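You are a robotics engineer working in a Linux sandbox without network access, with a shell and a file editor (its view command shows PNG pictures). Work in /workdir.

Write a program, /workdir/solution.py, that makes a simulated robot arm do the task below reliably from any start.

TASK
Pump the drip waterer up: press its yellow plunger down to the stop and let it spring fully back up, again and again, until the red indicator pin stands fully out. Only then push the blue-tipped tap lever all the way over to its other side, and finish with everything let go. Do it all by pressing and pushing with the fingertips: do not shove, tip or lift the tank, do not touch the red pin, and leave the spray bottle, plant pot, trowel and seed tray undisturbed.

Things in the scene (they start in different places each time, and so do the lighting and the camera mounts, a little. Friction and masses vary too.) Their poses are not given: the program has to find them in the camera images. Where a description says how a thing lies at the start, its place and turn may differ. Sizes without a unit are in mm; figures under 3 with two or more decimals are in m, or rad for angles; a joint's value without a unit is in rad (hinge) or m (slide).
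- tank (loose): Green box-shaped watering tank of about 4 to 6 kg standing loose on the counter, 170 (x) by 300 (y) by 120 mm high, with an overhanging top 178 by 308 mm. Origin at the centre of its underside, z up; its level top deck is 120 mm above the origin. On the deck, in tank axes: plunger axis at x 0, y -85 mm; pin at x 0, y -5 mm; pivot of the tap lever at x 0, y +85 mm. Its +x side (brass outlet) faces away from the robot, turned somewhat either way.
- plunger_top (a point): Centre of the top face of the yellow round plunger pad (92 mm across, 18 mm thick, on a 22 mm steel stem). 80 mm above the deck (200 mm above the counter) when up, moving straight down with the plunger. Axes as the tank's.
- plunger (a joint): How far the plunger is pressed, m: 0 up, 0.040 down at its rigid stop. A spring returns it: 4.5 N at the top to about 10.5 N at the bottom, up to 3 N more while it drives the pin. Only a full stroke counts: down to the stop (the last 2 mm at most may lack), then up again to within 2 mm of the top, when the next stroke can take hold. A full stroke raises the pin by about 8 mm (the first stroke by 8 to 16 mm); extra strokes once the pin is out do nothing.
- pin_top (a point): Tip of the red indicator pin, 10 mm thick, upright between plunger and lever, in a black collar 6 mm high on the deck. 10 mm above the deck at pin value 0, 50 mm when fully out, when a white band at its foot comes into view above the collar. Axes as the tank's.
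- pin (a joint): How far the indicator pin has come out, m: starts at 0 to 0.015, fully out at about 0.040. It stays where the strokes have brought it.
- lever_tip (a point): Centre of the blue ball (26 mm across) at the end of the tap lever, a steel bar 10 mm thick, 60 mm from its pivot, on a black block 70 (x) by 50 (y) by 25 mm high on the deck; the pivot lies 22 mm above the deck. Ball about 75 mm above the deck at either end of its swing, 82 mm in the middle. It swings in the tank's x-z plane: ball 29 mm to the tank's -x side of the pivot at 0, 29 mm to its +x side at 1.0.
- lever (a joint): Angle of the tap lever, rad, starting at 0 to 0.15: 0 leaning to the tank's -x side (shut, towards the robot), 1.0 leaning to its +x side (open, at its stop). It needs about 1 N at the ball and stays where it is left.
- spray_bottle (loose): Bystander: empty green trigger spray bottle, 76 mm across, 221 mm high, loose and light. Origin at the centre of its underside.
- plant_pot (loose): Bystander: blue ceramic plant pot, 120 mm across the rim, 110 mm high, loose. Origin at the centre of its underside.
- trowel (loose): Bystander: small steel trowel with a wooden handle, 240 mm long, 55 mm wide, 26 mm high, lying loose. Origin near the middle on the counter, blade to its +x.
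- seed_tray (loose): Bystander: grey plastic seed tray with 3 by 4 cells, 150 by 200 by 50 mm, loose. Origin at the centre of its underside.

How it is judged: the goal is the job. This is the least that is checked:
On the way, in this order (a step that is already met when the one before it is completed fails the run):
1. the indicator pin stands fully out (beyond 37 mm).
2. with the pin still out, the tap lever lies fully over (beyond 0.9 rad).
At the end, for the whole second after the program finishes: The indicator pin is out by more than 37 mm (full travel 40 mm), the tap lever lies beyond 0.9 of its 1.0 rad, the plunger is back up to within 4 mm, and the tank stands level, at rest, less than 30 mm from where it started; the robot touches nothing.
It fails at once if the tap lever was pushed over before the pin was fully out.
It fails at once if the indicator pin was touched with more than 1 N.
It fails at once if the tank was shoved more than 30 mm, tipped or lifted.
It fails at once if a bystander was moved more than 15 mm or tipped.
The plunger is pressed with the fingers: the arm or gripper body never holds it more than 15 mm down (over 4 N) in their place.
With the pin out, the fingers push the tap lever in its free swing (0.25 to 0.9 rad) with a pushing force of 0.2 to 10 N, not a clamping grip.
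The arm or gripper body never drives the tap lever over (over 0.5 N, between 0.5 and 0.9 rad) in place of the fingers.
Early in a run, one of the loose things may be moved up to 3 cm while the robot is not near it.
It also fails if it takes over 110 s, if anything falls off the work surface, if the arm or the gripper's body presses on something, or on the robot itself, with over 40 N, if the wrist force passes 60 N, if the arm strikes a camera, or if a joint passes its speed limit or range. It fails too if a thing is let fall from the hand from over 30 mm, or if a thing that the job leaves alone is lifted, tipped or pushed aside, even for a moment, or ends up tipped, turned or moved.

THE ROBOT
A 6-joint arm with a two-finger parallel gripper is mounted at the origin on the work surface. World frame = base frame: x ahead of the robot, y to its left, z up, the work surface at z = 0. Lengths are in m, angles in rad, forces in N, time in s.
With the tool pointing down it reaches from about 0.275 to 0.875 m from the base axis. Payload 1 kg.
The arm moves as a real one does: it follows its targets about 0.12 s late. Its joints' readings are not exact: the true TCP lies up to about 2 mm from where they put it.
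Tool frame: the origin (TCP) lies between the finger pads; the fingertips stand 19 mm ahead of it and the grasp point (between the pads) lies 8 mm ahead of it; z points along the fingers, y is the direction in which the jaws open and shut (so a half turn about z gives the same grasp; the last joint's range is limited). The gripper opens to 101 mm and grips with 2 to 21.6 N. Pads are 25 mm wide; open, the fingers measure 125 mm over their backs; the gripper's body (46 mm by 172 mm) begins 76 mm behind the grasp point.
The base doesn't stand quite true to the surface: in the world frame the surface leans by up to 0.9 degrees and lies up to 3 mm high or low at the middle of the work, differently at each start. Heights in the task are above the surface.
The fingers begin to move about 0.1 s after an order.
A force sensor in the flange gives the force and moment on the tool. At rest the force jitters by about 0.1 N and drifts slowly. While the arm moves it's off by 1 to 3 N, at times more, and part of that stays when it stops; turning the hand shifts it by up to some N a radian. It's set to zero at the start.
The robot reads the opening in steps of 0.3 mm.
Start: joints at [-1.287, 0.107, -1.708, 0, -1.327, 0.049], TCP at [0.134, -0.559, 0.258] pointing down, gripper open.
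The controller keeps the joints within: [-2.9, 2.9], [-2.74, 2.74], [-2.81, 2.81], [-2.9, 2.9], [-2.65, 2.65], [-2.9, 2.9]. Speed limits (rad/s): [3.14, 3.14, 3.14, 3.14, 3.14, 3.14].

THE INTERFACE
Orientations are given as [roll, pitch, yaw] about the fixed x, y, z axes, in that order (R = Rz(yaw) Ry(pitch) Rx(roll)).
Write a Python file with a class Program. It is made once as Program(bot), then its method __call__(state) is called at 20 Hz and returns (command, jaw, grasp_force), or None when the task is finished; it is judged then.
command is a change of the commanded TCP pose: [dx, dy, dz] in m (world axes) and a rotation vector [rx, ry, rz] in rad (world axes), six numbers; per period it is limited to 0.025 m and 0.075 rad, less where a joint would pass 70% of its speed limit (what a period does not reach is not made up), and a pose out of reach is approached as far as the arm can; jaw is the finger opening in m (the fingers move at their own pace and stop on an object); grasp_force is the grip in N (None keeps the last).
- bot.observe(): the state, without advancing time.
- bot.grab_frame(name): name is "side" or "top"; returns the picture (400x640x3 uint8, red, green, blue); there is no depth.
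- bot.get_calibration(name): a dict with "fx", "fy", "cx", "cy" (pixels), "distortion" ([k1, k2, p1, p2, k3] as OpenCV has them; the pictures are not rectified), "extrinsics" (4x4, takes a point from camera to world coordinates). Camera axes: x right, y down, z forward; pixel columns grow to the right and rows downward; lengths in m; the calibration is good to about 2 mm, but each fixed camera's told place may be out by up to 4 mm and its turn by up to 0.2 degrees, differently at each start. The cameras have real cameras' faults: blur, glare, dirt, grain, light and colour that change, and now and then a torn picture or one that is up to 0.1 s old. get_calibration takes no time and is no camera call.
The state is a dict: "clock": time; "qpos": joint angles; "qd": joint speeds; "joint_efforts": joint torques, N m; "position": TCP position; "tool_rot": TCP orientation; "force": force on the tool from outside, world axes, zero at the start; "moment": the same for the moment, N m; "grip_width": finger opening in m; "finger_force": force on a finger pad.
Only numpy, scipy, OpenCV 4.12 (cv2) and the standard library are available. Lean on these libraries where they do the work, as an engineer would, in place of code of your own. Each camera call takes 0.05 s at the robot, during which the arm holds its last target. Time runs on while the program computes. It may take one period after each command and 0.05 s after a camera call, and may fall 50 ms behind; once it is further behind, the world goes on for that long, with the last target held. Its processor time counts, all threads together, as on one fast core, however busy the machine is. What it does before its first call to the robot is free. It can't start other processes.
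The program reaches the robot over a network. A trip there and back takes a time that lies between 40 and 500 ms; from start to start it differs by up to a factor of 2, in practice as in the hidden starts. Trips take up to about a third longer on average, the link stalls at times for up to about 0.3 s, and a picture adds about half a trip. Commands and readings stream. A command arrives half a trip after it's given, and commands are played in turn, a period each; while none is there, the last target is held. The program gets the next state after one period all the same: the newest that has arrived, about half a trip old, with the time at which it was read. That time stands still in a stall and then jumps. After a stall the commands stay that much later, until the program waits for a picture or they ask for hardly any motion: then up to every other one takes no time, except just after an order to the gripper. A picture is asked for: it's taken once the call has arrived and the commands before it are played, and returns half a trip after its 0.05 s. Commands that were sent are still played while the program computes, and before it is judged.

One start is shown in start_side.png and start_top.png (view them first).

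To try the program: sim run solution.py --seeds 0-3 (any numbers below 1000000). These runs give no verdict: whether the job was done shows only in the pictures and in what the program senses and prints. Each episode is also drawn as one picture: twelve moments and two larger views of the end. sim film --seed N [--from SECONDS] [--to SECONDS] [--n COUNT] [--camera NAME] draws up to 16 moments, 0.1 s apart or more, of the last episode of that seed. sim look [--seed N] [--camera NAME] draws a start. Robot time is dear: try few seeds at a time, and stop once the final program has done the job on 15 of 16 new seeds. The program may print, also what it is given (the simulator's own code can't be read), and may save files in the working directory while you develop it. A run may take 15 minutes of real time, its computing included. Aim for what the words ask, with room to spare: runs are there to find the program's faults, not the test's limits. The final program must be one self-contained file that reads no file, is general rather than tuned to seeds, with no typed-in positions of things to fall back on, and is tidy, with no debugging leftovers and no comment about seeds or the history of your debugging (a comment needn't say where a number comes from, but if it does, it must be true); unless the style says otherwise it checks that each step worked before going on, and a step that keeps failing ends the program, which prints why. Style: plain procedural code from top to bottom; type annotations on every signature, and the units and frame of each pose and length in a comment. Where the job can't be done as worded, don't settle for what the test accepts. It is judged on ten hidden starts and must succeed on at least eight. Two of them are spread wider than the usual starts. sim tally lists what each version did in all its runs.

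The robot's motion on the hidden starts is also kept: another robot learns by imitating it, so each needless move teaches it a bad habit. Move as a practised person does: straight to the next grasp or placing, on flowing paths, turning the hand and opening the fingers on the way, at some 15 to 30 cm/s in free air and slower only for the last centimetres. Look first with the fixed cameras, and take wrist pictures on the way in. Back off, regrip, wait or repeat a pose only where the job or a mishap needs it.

View /workdir/start_side.png

View /workdir/start_top.png

```bash
cd /workdir; ls -la; sim --help; sim run --help; sim look --help; sim film --help; python3 -V; nproc
```

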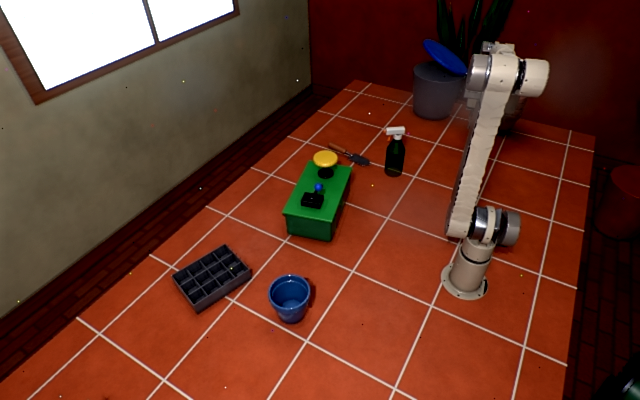

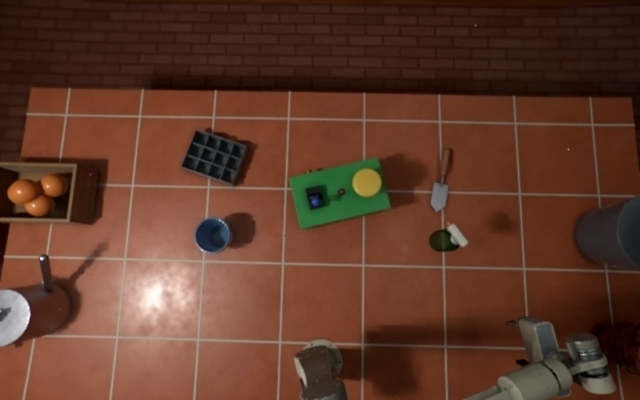

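```text
total 564
drwxr-xr-x  3 agent agent   4096 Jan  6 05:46 .
drwxr-xr-x 23 root  root    4096 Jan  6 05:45 ..
drwxr-xr-x  2 agent agent   4096 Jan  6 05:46 pics
-rw-r--r--  1 agent agent 285102 Jan  1  1970 start_side.png
-rw-r--r--  1 agent agent 278480 Jan  1  1970 start_top.png
usage: sim [-h] {run,look,film,tally} ...

positional arguments:
  {run,look,film,tally}

options:
  -h, --help            show this help message and exit
usage: sim run [-h] [--seeds SEEDS] [--film] program

positional arguments:
  program

options:
  -h, --help     show this help message and exit
  --seeds SEEDS
  --film
usage: sim look [-h] [--seed SEED] [--camera CAMERA]

options:
  -h, --help       show this help message and exit
  --seed SEED
  --camera CAMERA
usage: sim film [-h] [--seed SEED] [--from START] [--to STOP] [--n N]
                [--camera CAMERA]

options:
  -h, --help       show this help message and exit
  --seed SEED
  --from START
  --to STOP
  --n N
  --camera CAMERA
Python 3.13.15
4
```

```bash
cd /workdir; cat > probe.py <<'E'
import numpy as np, cv2, pickle, time, os
class Program:
    def __init__(s,bot):
        s.bot=bot
        st=bot.observe(); print(st)
        d={'st':st}
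        for n in('top','side'):
            d['c'+n]=bot.get_calibration(n); print(d['c'+n])
            d[n]=[]
            for i in range(3):
                d[n].append(bot.grab_frame(n)); print(bot.observe()['clock'])
        k=len([f for f in os.listdir('.') if f.startswith('cap')])
        pickle.dump(d,open(f'cap{k}.pkl','wb'))
    def __call__(s,state):
        print(state['clock'])
        return None
E
sim run probe.py --seeds 0-1; ls . pics; sim look --seed 2; sim tally
```

```text
seed 0: ran (3.31 s)
  peaks (forces smoothed over 0.04 s; joint_speed as a share of its limit): {'wrist_N': 0.51, 'joint_speed': 0.01}
  printed:
    {'clock': 0.0, 'qpos': array([-1.28703955,  0.11626826, -1.72199518,  0.00257112, -1.32680889,
            0.04900138]), 'qd': array([ 0.00121805,  0.01321986, -0.0221472 ,  0.00327753, -0.00468086,
           -0.00045634]), 'joint_efforts': array([-3.88834488e-02, -1.62655589e+01,  1.36444777e+01, -6.15649753e-01,
           -7.64839540e-02,  6.51727543e-03]), 'position': array([ 0.13271105, -0.55316886,  0.24442429]), 'tool_rot': array([-3.14026557,  0.02357375, -1.33667569]), 'force': array([0., 0., 0.]), 'moment': array([-4.79077816e-05, -6.74077792e-04,  4.07756667e-04]), 'finger_force': 0.0, 'grip_width': 0.100734}
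    {'fx': 366.26666666666665, 'fy': 366.26666666666665, 'cx': 319.5, 'cy': 199.5, 'distortion': array([-0.05,  0.06,  0.  ,  0.  ,  0.  ]), 'extrinsics': array([[-0.00590599, -0.99065275,  0.13628004,  0.37132702],
           [-0.99996221,  0.00672018,  0.00551507, -0.0028778 ],
           [-0.00637935, -0.13624232, -0.990655  ,  1.30531435],
           [ 0.        ,  0.        ,  0.        ,  1.        ]])}
    0.25
    0.5667
    0.8917
    {'fx': 391.97, 'fy': 391.51, 'cx': 324.31, 'cy': 203.04, 'distortion': array([-5.293e-02,  5.821e-02,  7.000e-05,  2.400e-04, -1.911e-02]), 'extrinsics': array([[-0.83867279, -0.37061723,  0.39908748, -0.00848767],
           [-0.54456072,  0.55847597, -0.62574612,  0.85401925],
           [ 0.00903153, -0.74212361, -0.67020219,  1.04555283],
           [ 0.        ,  0.        ,  0.        ,  1.        ]])}
    1.225
    1.575
    1.9167
    1.9167
seed 1: ran (3.44 s)
  peaks (forces smoothed over 0.04 s; joint_speed as a share of its limit): {'wrist_N': 0.35, 'joint_speed': 0.0}
  printed:
    {'clock': 0.0, 'qpos': array([-1.28718917,  0.1064939 , -1.72192827,  0.00242283, -1.3267884 ,
            0.04900482]), 'qd': array([ 0.00103129,  0.00381632, -0.00701578,  0.00185628,  0.0009108 ,
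            0.00242375]), 'joint_efforts': array([ 1.99256262e-01, -1.69658184e+01,  1.36379526e+01, -5.66740303e-01,
           -4.90996090e-02,  1.51443171e-02]), 'position': array([ 0.13264888, -0.55340506,  0.25001982]), 'tool_rot': array([-3.13991953,  0.01371704, -1.33678387]), 'force': array([0., 0., 0.]), 'moment': array([0.00781295, 0.00520833, 0.002944  ]), 'finger_force': 0.0, 'grip_width': 0.100734}
    {'fx': 366.26666666666665, 'fy': 366.26666666666665, 'cx': 319.5, 'cy': 199.5, 'distortion': array([-0.05,  0.06,  0.  ,  0.  ,  0.  ]), 'extrinsics': array([[-2.00812124e-02, -9.90957926e-01,  1.32661730e-01,
             3.72436720e-01],
           [-9.99797398e-01,  2.00869585e-02, -1.29512218e-03,
             1.89288512e-02],
           [-1.38135908e-03, -1.32660860e-01, -9.91160526e-01,
             1.32723035e+00],
           [ 0.00000000e+00,  0.00000000e+00,  0.00000000e+00,
             1.00000000e+00]])}
    0.25
    0.6167
    0.9583
    {'fx': 391.97, 'fy': 391.51, 'cx': 324.31, 'cy': 203.04, 'distortion': array([-5.293e-02,  5.821e-02,  7.000e-05,  2.400e-04, -1.911e-02]), 'extrinsics': array([[-0.85478929, -0.34641336,  0.38643634,  0.003832  ],
           [-0.51894423,  0.57866931, -0.62915714,  0.87812049],
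           [-0.00567041, -0.7383357 , -0.67440955,  1.05560267],
           [ 0.        ,  0.        ,  0.        ,  1.        ]])}
    1.3333
    1.7083
    2.0417
    2.0417
2 run
.:
cap0.pkl
cap1.pkl
pics
probe.py
start_side.png
start_top.png

pics:
picture: /workdir/pics/look_1.png
version 1, probe.py: 2 runs, on seeds 0-1; peak wrist force 0 N, highest fall 0 mm, largest shift of a thing to be left alone 0 mm
The program as it stands hasn't run.
```

```bash
cd /workdir; for s in 3 4 5 6 7 8 9; do sim look --seed $s; done; sim look --seed 3 --camera top; python3 -c "
import cv2,glob,pickle,numpy as np
for f in sorted(glob.glob('pics/*')): print(f,cv2.imread(f).shape)
rows=[]
for k in (0,1):
    d=pickle.load(open(f'cap{k}.pkl','rb'))
    rows.append(np.hstack([d['top'][0],d['side'][0]]))
cv2.imwrite('v.png',np.vstack(rows)[:,:,::-1])
"
```

View /workdir/v.png

View /workdir/pics/look_1.png

```text
picture: /workdir/pics/look_2.png
picture: /workdir/pics/look_3.png
picture: /workdir/pics/look_4.png
picture: /workdir/pics/look_5.png
picture: /workdir/pics/look_6.png
picture: /workdir/pics/look_7.png
picture: /workdir/pics/look_8.png
picture: /workdir/pics/look_9.png
pics/look_1.png (400, 640, 3)
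pics/look_2.png (400, 640, 3)
pics/look_3.png (400, 640, 3)
pics/look_4.png (400, 640, 3)
pics/look_5.png (400, 640, 3)
pics/look_6.png (400, 640, 3)
pics/look_7.png (400, 640, 3)
pics/look_8.png (400, 640, 3)
pics/look_9.png (400, 640, 3)
```

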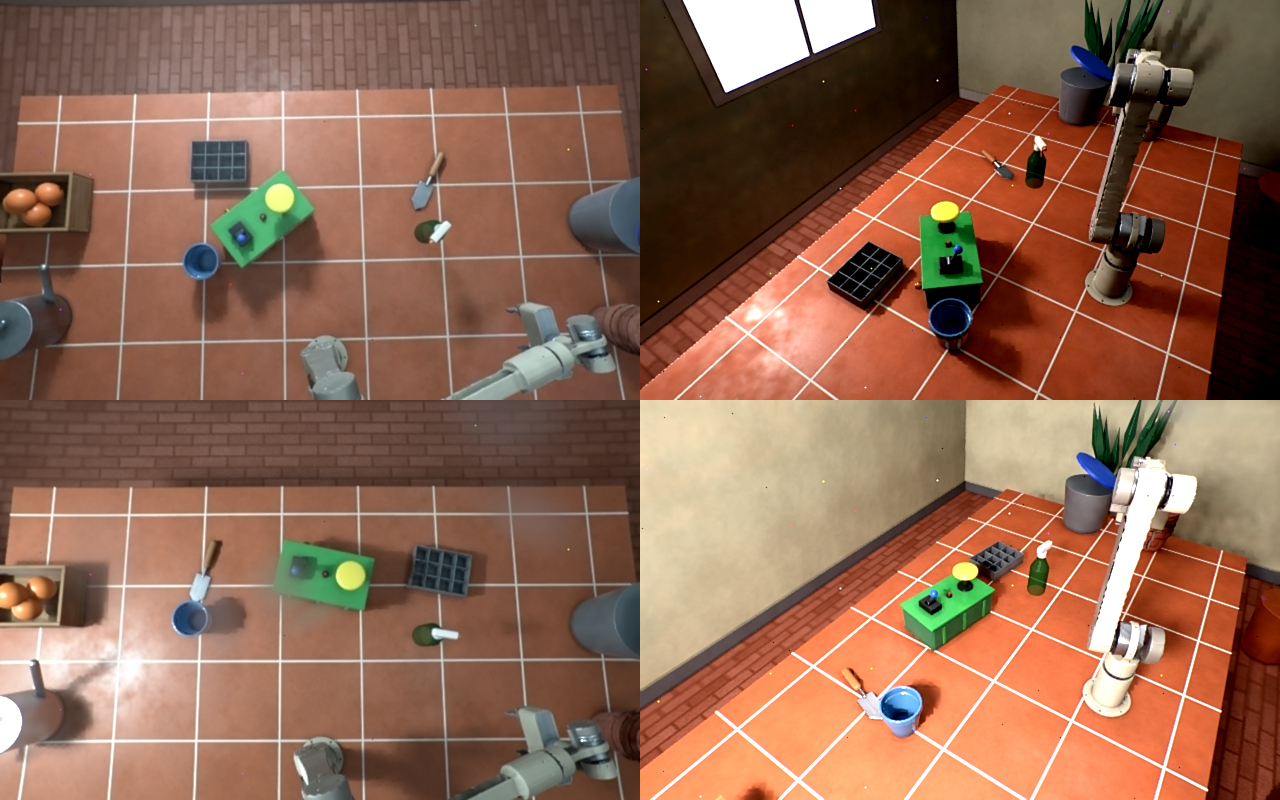

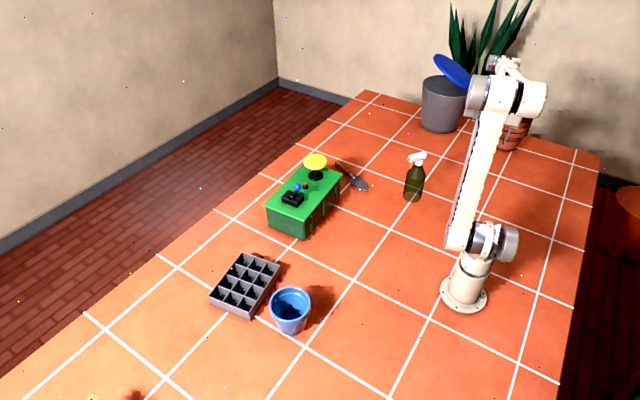

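```bash
cd /workdir; python3 -c "
import cv2,glob,pickle,numpy as np
im=[cv2.imread(f'pics/look_{i}.png') for i in range(2,10)]
cv2.imwrite('v.png',np.vstack([np.hstack(im[i:i+2]) for i in (0,2,4,6)]))
rows=[]
for k in (0,1):
    d=pickle.load(open(f'cap{k}.pkl','rb'))
    r=[]
    for n,c in (('top',[(262,218),(325,175)][k]),('side',[(310,250),(310,200)][k])):
        r.append(cv2.resize(d[n][0][c[1]-60:c[1]+60,c[0]-65:c[0]+65],None,fx=6,fy=6,interpolation=cv2.INTER_CUBIC))
    rows.append(np.hstack(r))
cv2.imwrite('z.png',np.vstack(rows)[:,:,::-1])
"
```

View /workdir/v.png

View /workdir/z.png

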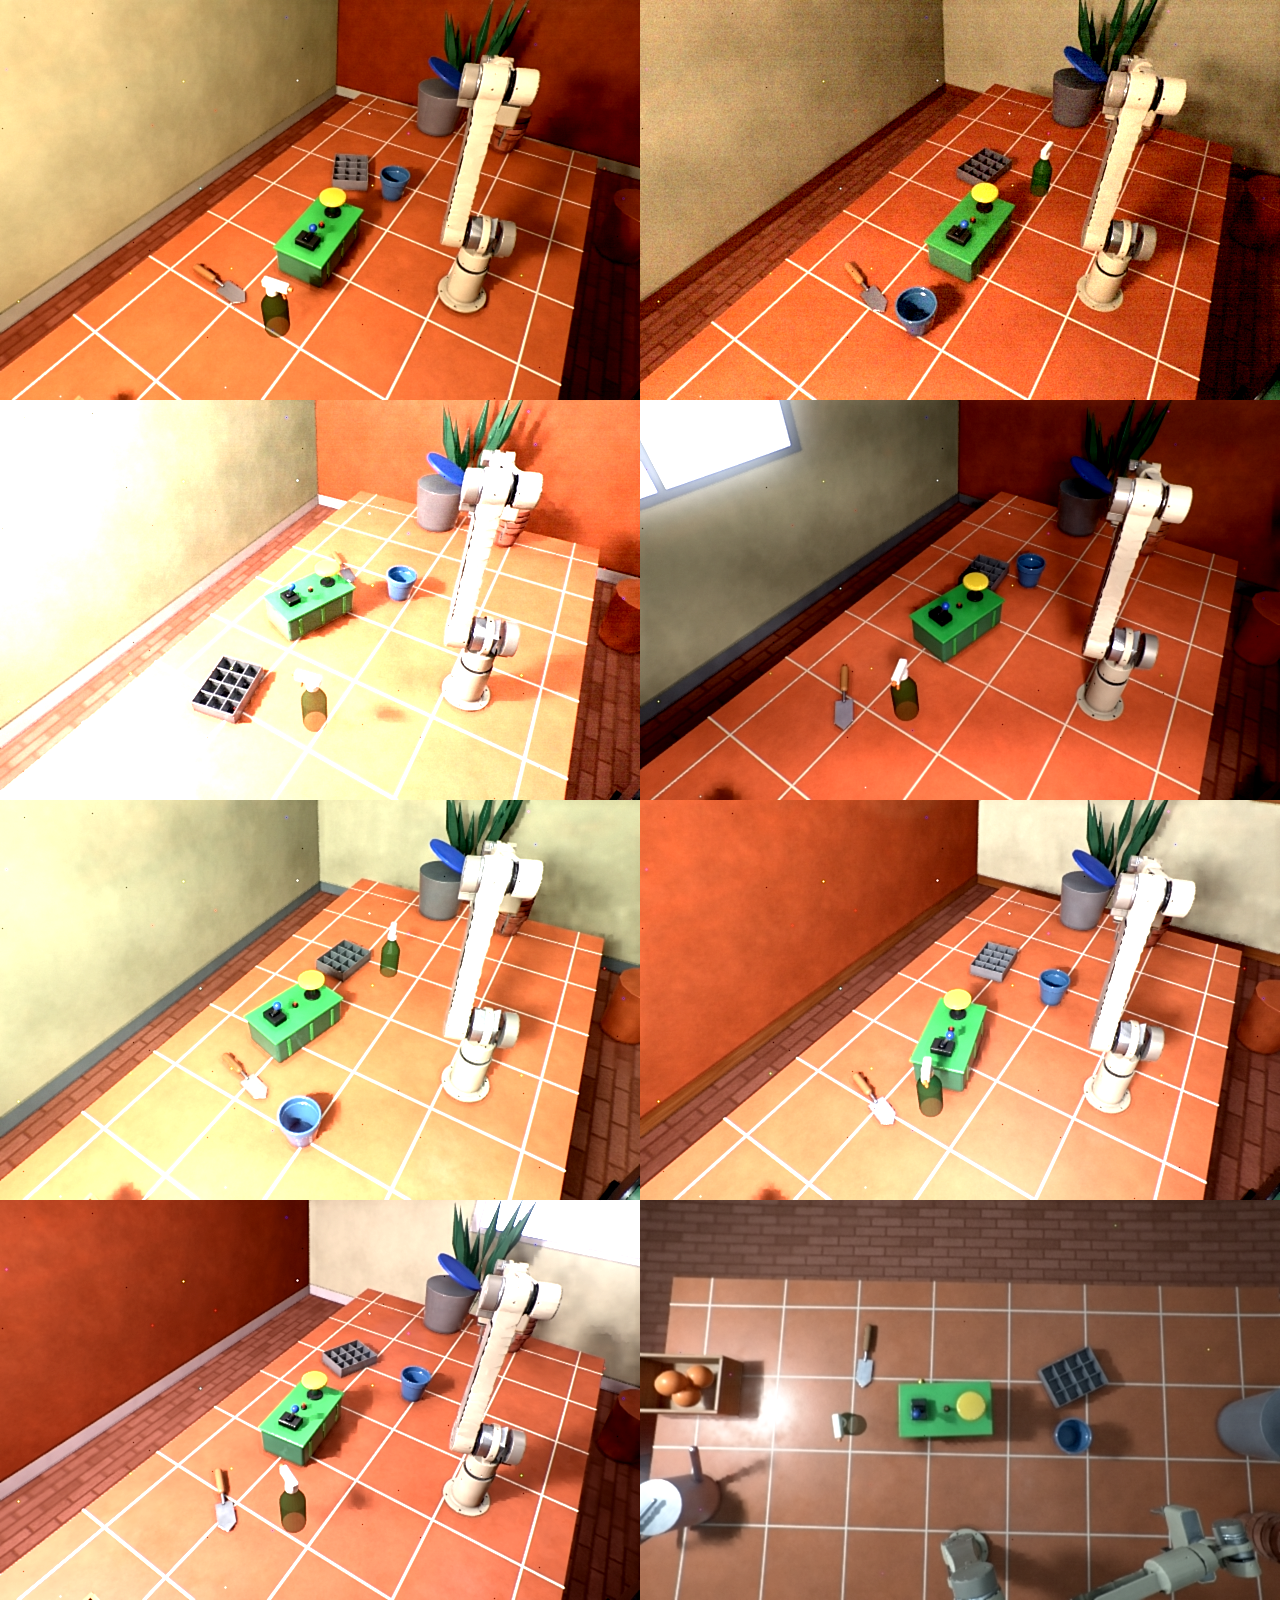

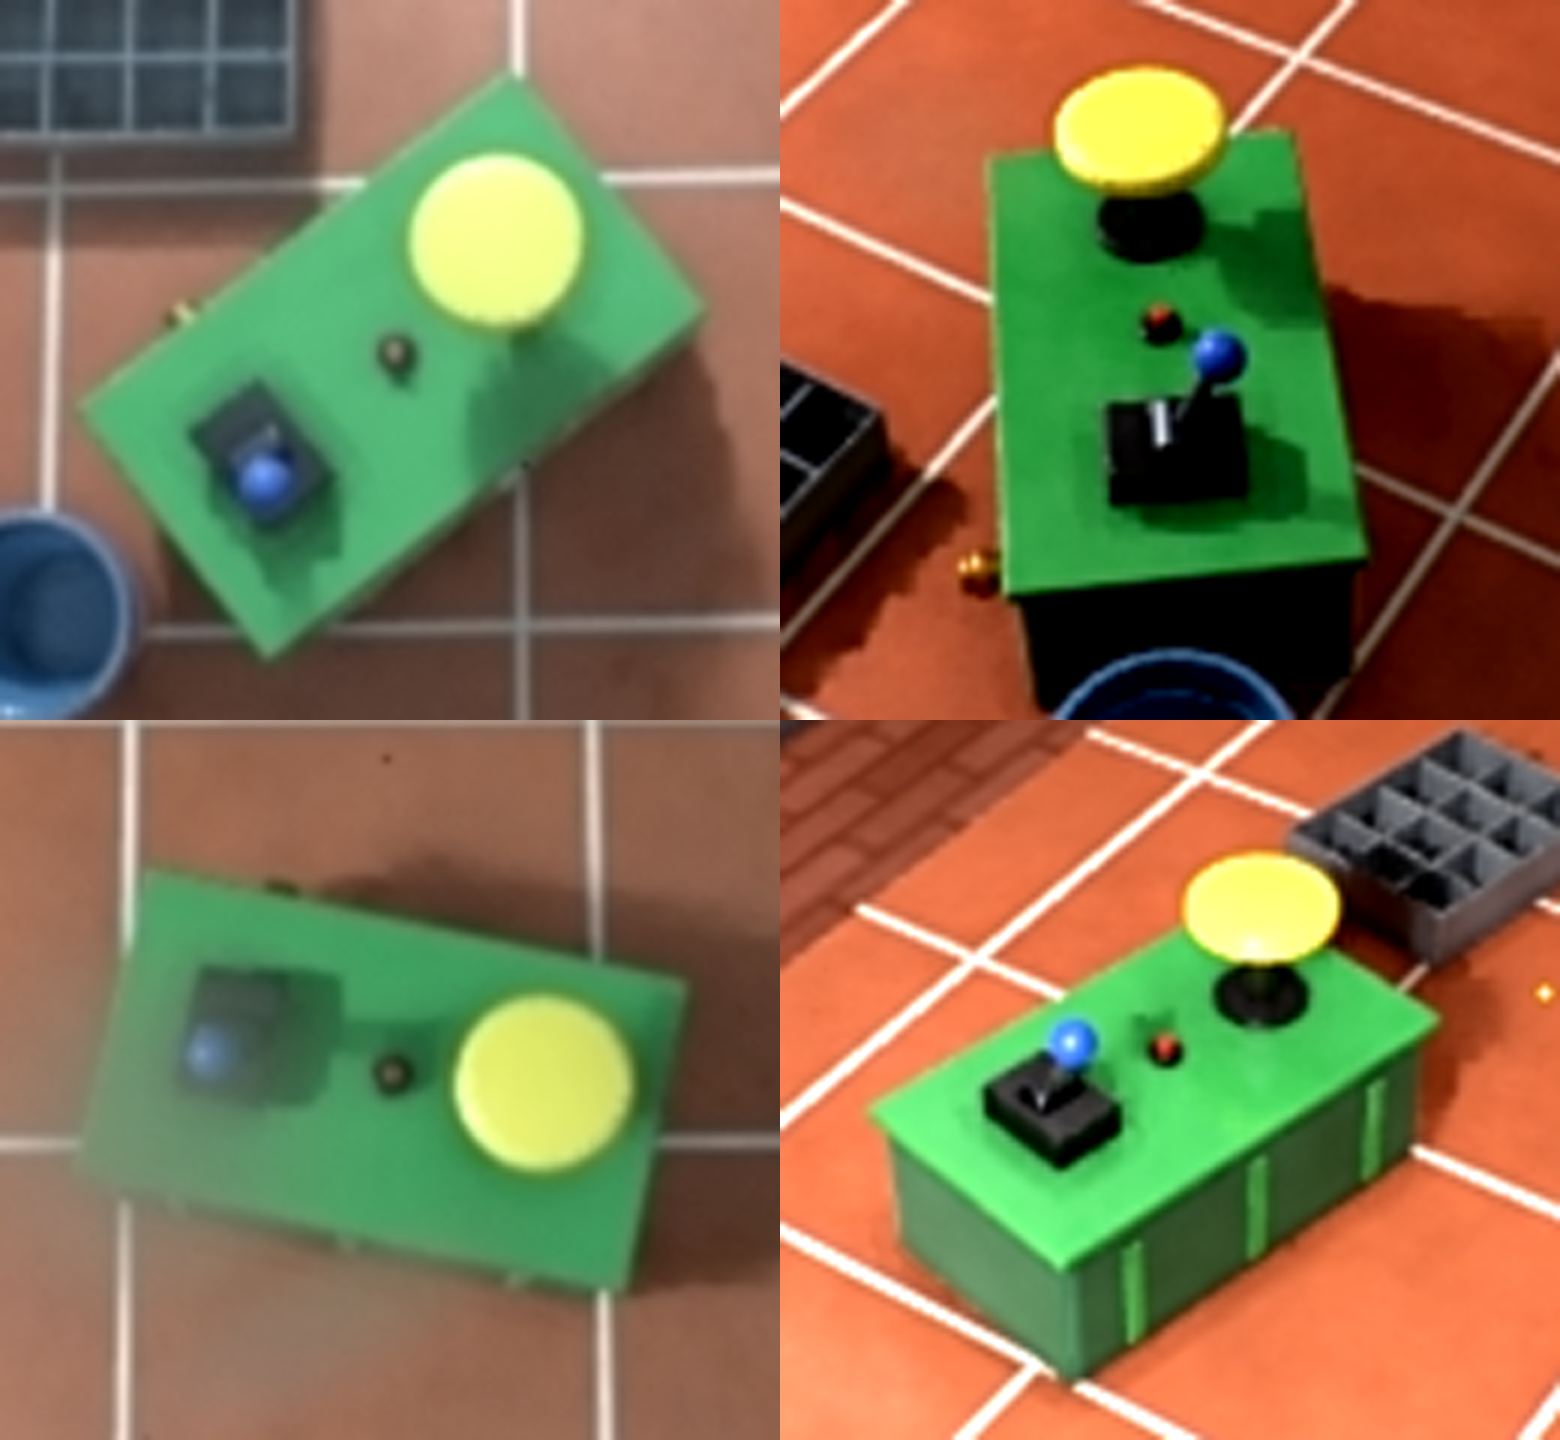

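```bash
cd /workdir; cat > vis.py <<'E'
import cv2, numpy as np
from scipy.optimize import least_squares
from scipy.ndimage import map_coordinates, gaussian_filter1d
DECK_HALF=np.array([0.089,0.154]); DECK_Z=0.12
def project(cal, points):
    to_cam=np.linalg.inv(cal['extrinsics'])
    pts=points.reshape(-1,3)@to_cam[:3,:3].T+to_cam[:3,3]
    k=np.array([[cal['fx'],0,cal['cx']],[0,cal['fy'],cal['cy']],[0,0,1.]])
    px,_=cv2.projectPoints(pts,np.zeros(3),np.zeros(3),k,np.asarray(cal['distortion'],float))
    return px.reshape(points.shape[:-1]+(2,))
def back_project(cal,pixels,z):
    k=np.array([[cal['fx'],0,cal['cx']],[0,cal['fy'],cal['cy']],[0,0,1.]])
    flat=cv2.undistortPoints(pixels.reshape(-1,1,2).astype(float),k,np.asarray(cal['distortion'],float))[:,0]
    e=np.asarray(cal['extrinsics']); rays=np.c_[flat,np.ones(len(flat))]@e[:3,:3].T
    return e[:3,3]+rays*((z-e[2,3])/rays[:,2:])
def to_world(tank,p):
    c,s=np.cos(tank[2]),np.sin(tank[2])
    return np.asarray(p)@np.array([[c,s,0],[-s,c,0],[0,0,1]])+[tank[0],tank[1],DECK_Z]
def sample(img,px):
    px=px.astype(np.float32)
    return cv2.remap(img.astype(np.float32),px[...,0],px[...,1],cv2.INTER_LINEAR,borderMode=cv2.BORDER_REPLICATE)
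def green(rgb): return rgb[...,1]-np.maximum(rgb[...,0],rgb[...,2])
def guess_tank(img,cal):
    rgb=cv2.GaussianBlur(img,(0,0),1.).astype(np.float32)
    mask=(green(rgb)>0.12*rgb[...,1]+5).astype(np.uint8)
    mask=cv2.morphologyEx(mask,cv2.MORPH_CLOSE,np.ones((5,5),np.uint8))
    best=None
    for c in cv2.findContours(mask,cv2.RETR_EXTERNAL,cv2.CHAIN_APPROX_SIMPLE)[0]:
        if cv2.contourArea(c)<500: continue
        (x,y),(w,h),a=cv2.minAreaRect(back_project(cal,c,DECK_Z)[:,:2].astype(np.float32))
        yaw=np.radians(a if w<h else a+90); yaw=(yaw+np.pi/2)%np.pi-np.pi/2
        err=np.abs(np.sort([w,h])-2*DECK_HALF).sum()
        if best is None or err<best[0]: best=(err,np.array([x,y,yaw]))
    return best
def outline():
    P=[];N=[]
    for ax in (0,1):
        for sg in(-1,1):
            for t in np.arange(-DECK_HALF[1-ax]+.012,DECK_HALF[1-ax]-.01,.007):
                p=np.zeros(3);n=np.zeros(3);p[ax]=sg*DECK_HALF[ax];p[1-ax]=t;n[ax]=sg
                P.append(p);N.append(n)
    return np.array(P),np.array(N)
def fit_tank(img,cal,tank):
    P,N=outline()
    for reach,scale in((.045,.004),(.02,.002),(.008,.001)):
        off=np.arange(-reach,reach+1e-6,.001)
        ends=project(cal,to_world(tank,P[:,None]+N[:,None]*off[[0,-1],None]))
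        px=project(cal,to_world(tank,P[:,None]+N[:,None]*off[:,None]))
        rgb=sample(img,px)
        fall=-gaussian_filter1d(np.maximum(green(rgb),0),2,axis=1,order=1,mode='nearest')
        if reach<.01:
            g=np.linalg.norm(gaussian_filter1d(rgb,2,axis=1,order=1,mode='nearest'),axis=2)*(fall>0)
        else: g=fall
        k=g.argmax(1); st=fall.max(1); ok=st>0.25*np.percentile(st,75)
        W=to_world(tank,P+N*off[k,None])[ok]
        def res(t):
            o=to_world(t,P[ok]); n=to_world(t,(P+N)[ok])-o
            return ((W-o)*n).sum(1)
        tank=least_squares(res,tank,loss='cauchy',f_scale=scale,x_scale=[1,1,8]).x
    r=res(tank)
    return tank,(np.abs(r)<.003).sum()/len(P),W,r
E
cat > t1.py <<'E'
from vis import *
import pickle,time
rows=[]
for k in (0,1):
    d=pickle.load(open(f'cap{k}.pkl','rb')); r=[]
    for n in('top','side'):
      for i in range(3):
        t0=time.time()
        e,g=guess_tank(d['top'][i],d['ctop'])
        t,q,W,res=fit_tank(d[n][i],d['c'+n],g+[.02,-.02,.05])
        print(k,n,round(e,3),g.round(4),t.round(4),round(q,2),np.median(res).round(4),round(time.time()-t0,3))
      c=project(d['c'+n],to_world(t,np.zeros(3))).astype(int)
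      im=cv2.resize(d[n][2][c[1]-60:c[1]+60,c[0]-65:c[0]+65],None,fx=6,fy=6,interpolation=cv2.INTER_CUBIC)
      for pts,col in((W,(255,0,255)),(to_world(t,np.vstack([outline()[0],[[0,-.085,.08],[0,-.005,.006],[0,-.005,.05],[-.029,.085,.075]]])),(255,255,255))):
        for p in project(d['c'+n],pts): cv2.circle(im,tuple(((p-c+[65,60]+.5)*6).astype(int)),2,col,-1)
      r.append(im)
    rows.append(np.hstack(r))
cv2.imwrite('z.png',np.vstack(rows)[:,:,::-1])
E
python3 t1.py
```

View /workdir/z.png

```text
0 top 0.014 [0.4763 0.2111 0.6668] [0.4791 0.2097 0.6543] 0.87 -0.0008 0.043
0 top 0.013 [0.4762 0.2112 0.6668] [0.4791 0.2099 0.6541] 0.88 -0.0007 0.021
0 top 0.013 [0.4762 0.2112 0.6668] [0.4791 0.2098 0.6546] 0.88 -0.0008 0.023
0 side 0.014 [0.4763 0.2111 0.6668] [0.4811 0.2027 0.6539] 0.75 -0.0006 0.025
0 side 0.013 [0.4762 0.2112 0.6668] [0.481  0.2027 0.6538] 0.76 -0.0006 0.023
0 side 0.013 [0.4762 0.2112 0.6668] [0.4811 0.2027 0.6536] 0.73 -0.0006 0.022
1 top 0.014 [ 0.6179 -0.01   -0.2124] [ 0.619  -0.0086 -0.2209] 0.94 0.0002 0.023
1 top 0.013 [ 0.6181 -0.0098 -0.2164] [ 0.619  -0.0083 -0.2209] 0.95 0.0001 0.018
1 top 0.014 [ 0.6178 -0.01   -0.2105] [ 0.6189 -0.0085 -0.2205] 0.95 0.0001 0.017
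1 side 0.014 [ 0.6179 -0.01   -0.2124] [ 0.6103 -0.0059 -0.2284] 0.87 -0.0 0.017
1 side 0.013 [ 0.6181 -0.0098 -0.2164] [ 0.6103 -0.0059 -0.2284] 0.87 -0.0001 0.017
1 side 0.014 [ 0.6178 -0.01   -0.2105] [ 0.6103 -0.0059 -0.2285] 0.87 -0.0001 0.018
```

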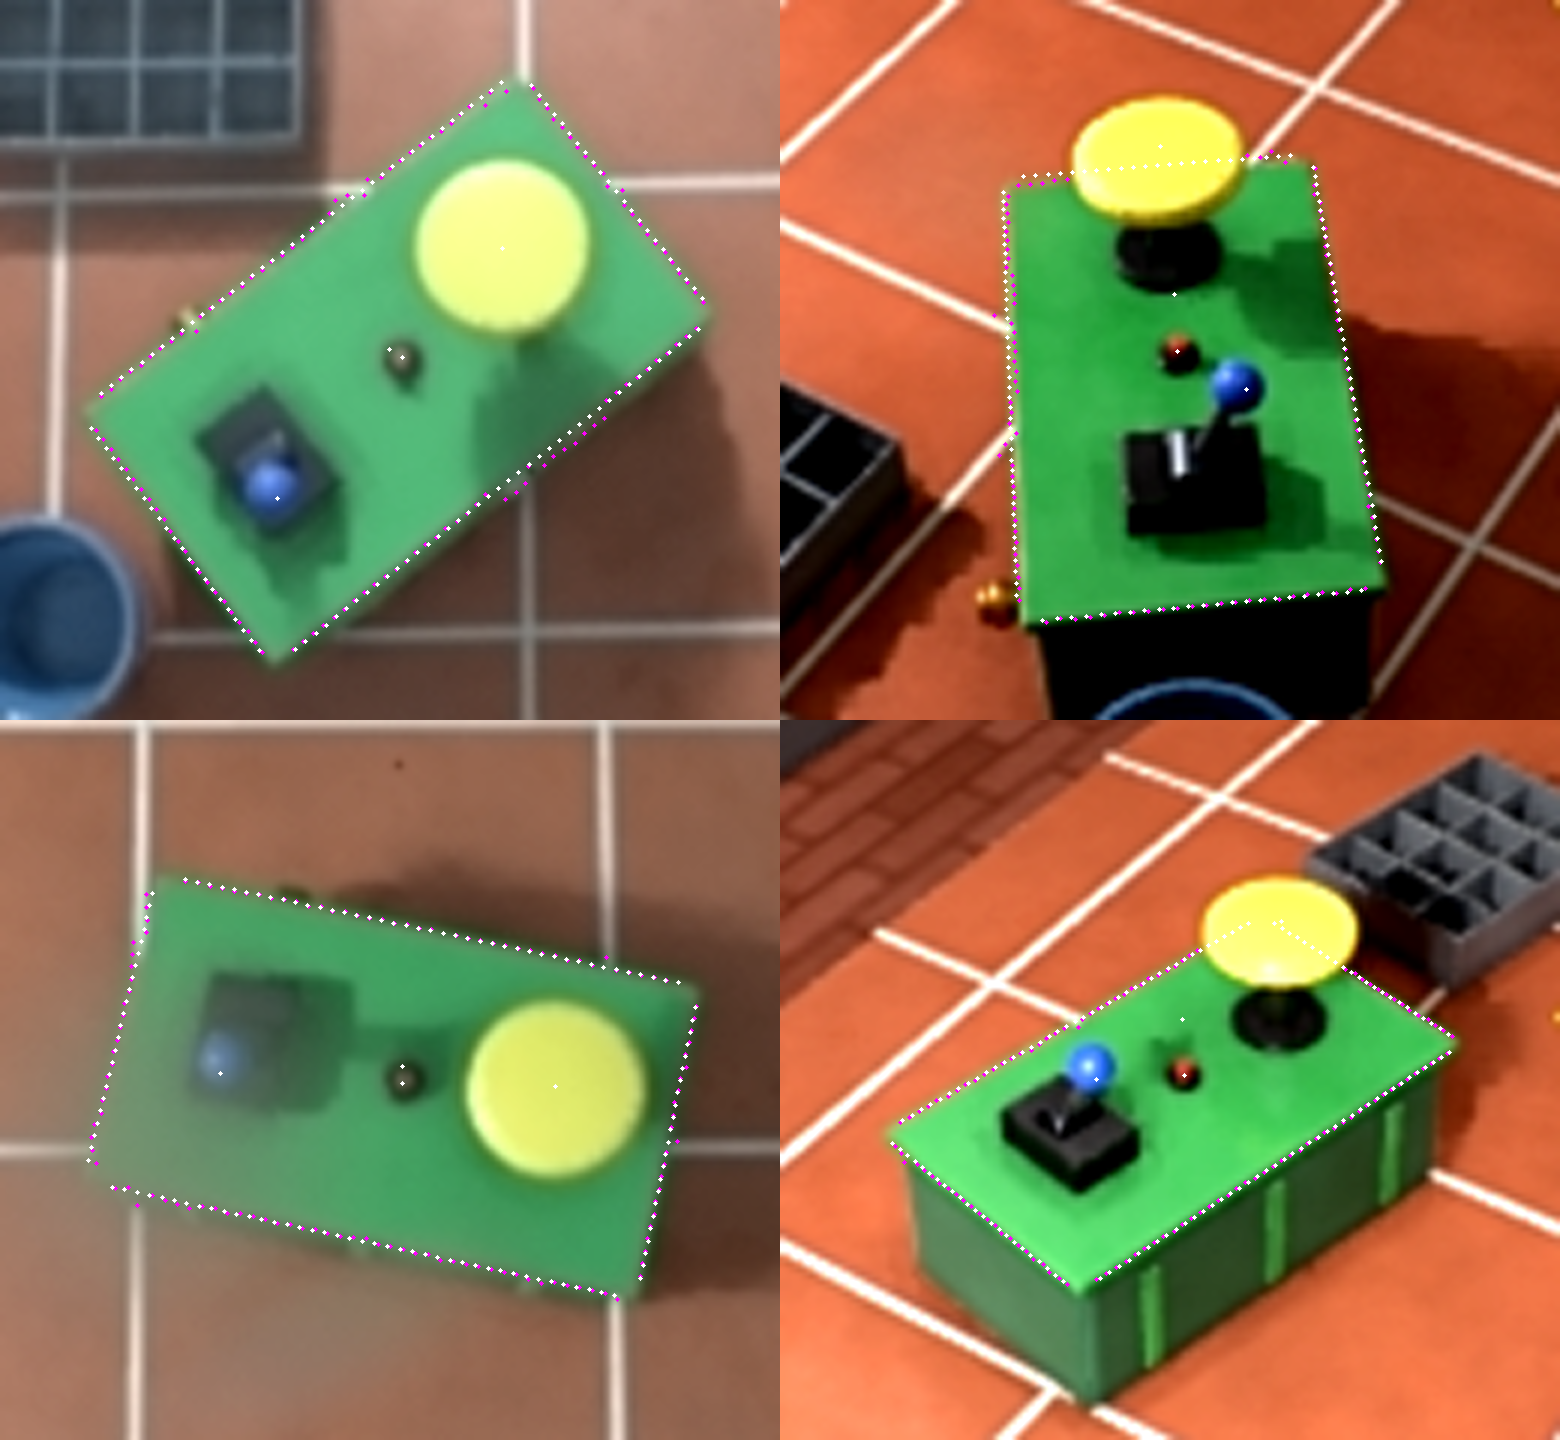

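```bash
cd /workdir; (cat vis.py; cat <<'E'
import pickle,os
from scipy.spatial.transform import Rotation as Ro
class Program:
    def __init__(s,bot):
        s.bot=bot; s.log=[]; s.pics=[]; s.g=s.run(); s.ph=''
    def pic(s,n):
        im=s.bot.grab_frame(n); s.pics.append((n,s.ph,s.bot.observe()['clock'],im)); return im
    def step(s,p,rv=np.zeros(3)):
        d=p-s.cmd; s.cmd=p.copy(); yield np.r_[d,rv]
    def move(s,p,T,rv=np.zeros(3),arc=0):
        a=s.cmd.copy(); n=int(T*20); u0=0
        for i in range(1,n+1):
            t=i/n; u=t*t*(3-2*t)
            yield from s.step(a+(p-a)*u+[0,0,arc*np.sin(np.pi*t)**.7 if i<n else 0],rv*(u-u0)); u0=u
    def wait(s,n):
        for i in range(n): yield np.zeros(6)
    def run(s):
        s.cal={n:s.bot.get_calibration(n) for n in('top','side')}
        s.cmd=s.st['position'].copy()
        top=s.pic('top'); side=s.pic('side')
        a=fit_tank(top,s.cal['top'],guess_tank(top,s.cal['top'])[1])[0]; b=fit_tank(side,s.cal['side'],a)[0]
        t=(a*2+b)/3; print(a,b); s.t=t
        rv=(Ro.from_euler('xyz',[np.pi,0,t[2]-np.pi/2])*Ro.from_euler('xyz',s.st['tool_rot']).inv()).as_rotvec()
        s.ph='go'
        P=to_world(t,[0,-.085,.08+.019])
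        yield from s.move(P+[0,0,.025],3.,rv,.09)
        yield from s.wait(14)
        print('off',s.st['position']-s.cmd,s.st['tool_rot'],s.st['force'])
        s.pic('top'); s.pic('side')
        f0=s.st['force'].copy(); s.ph='probe'
        yield from s.move(P-[0,0,.028],1.2)
        while s.st['force'][2]-f0[2]<18 and s.cmd[2]>P[2]-.06:
            yield from s.step(s.cmd-[0,0,.0004])
        B=s.cmd+[0,0,.001]
        yield from s.wait(8)
        for k in range(5):
            s.ph=f'up{k}'
            yield from s.move(B+[0,0,.054],.6)
            yield from s.wait(2)
            s.pic('side')
            s.ph=f'dn{k}'
            yield from s.move(B,.7)
            yield from s.wait(3)
        s.ph='lift'
        yield from s.move(B+[0,0,.07],.7)
        s.pic('side')
        yield from s.move(to_world(t,[-.075,.085,.12]),1.2)
        yield from s.move(to_world(t,[-.075,.085,.082]),.6)
        yield from s.wait(10); s.pic('side'); s.pic('top')
        s.ph='push'; f0=s.st['force'].copy(); ex=np.array([np.cos(t[2]),np.sin(t[2]),0])
        yield from s.move(to_world(t,[-.015,.085,.082]),1.5)
        s.pic('side')
        n=0
        while (f0-s.st['force'])@ex<6 and n<80:
            n+=1; yield from s.step(s.cmd+ex*.0004)
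        yield from s.wait(8); s.pic('side')
        s.ph='back'
        yield from s.move(s.cmd-ex*.03+[0,0,.05],.8); yield from s.wait(8); s.pic('side'); s.pic('top')
    def __call__(s,st):
        s.st=st; c=next(s.g,None)
        s.log.append(dict(st,cmd=s.cmd.copy(),ph=s.ph))
        if c is None:
            k=len([f for f in os.listdir('.') if f.startswith('exp') and f.endswith('pkl')])
            pickle.dump(dict(log=s.log,pics=s.pics,cal=s.cal,t=s.t),open(f'exp{k}.pkl','wb')); return None
        return c,0.0,10.
E
) > e1.py; sim run e1.py --seeds 4; python3 -c "import matplotlib"; ls pics
```

```text
seed 4: ran (34.75 s)
  peaks (forces smoothed over 0.04 s; joint_speed as a share of its limit): {'wrist_N': 24.2, 'joint_speed': 0.27}
  printed:
    [ 0.45409509  0.04250775 -0.01542196] [ 0.45655757  0.04693127 -0.00804679]
    off [ 0.00057082 -0.00619313  0.01256201] [ 3.13872059 -0.02371986 -1.5832788 ] [-0.56225901  0.80061728 -0.81961773]
seed 4 drawn, picture: /workdir/pics/film_3_4.png
1 run
film_3_4.png
look_1.png
look_2.png
look_3.png
look_4.png
look_5.png
look_6.png
look_7.png
look_8.png
look_9.png
Traceback (most recent call last):
  File "<string>", line 1, in <module>
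    import matplotlib
ModuleNotFoundError: No module named 'matplotlib'
```

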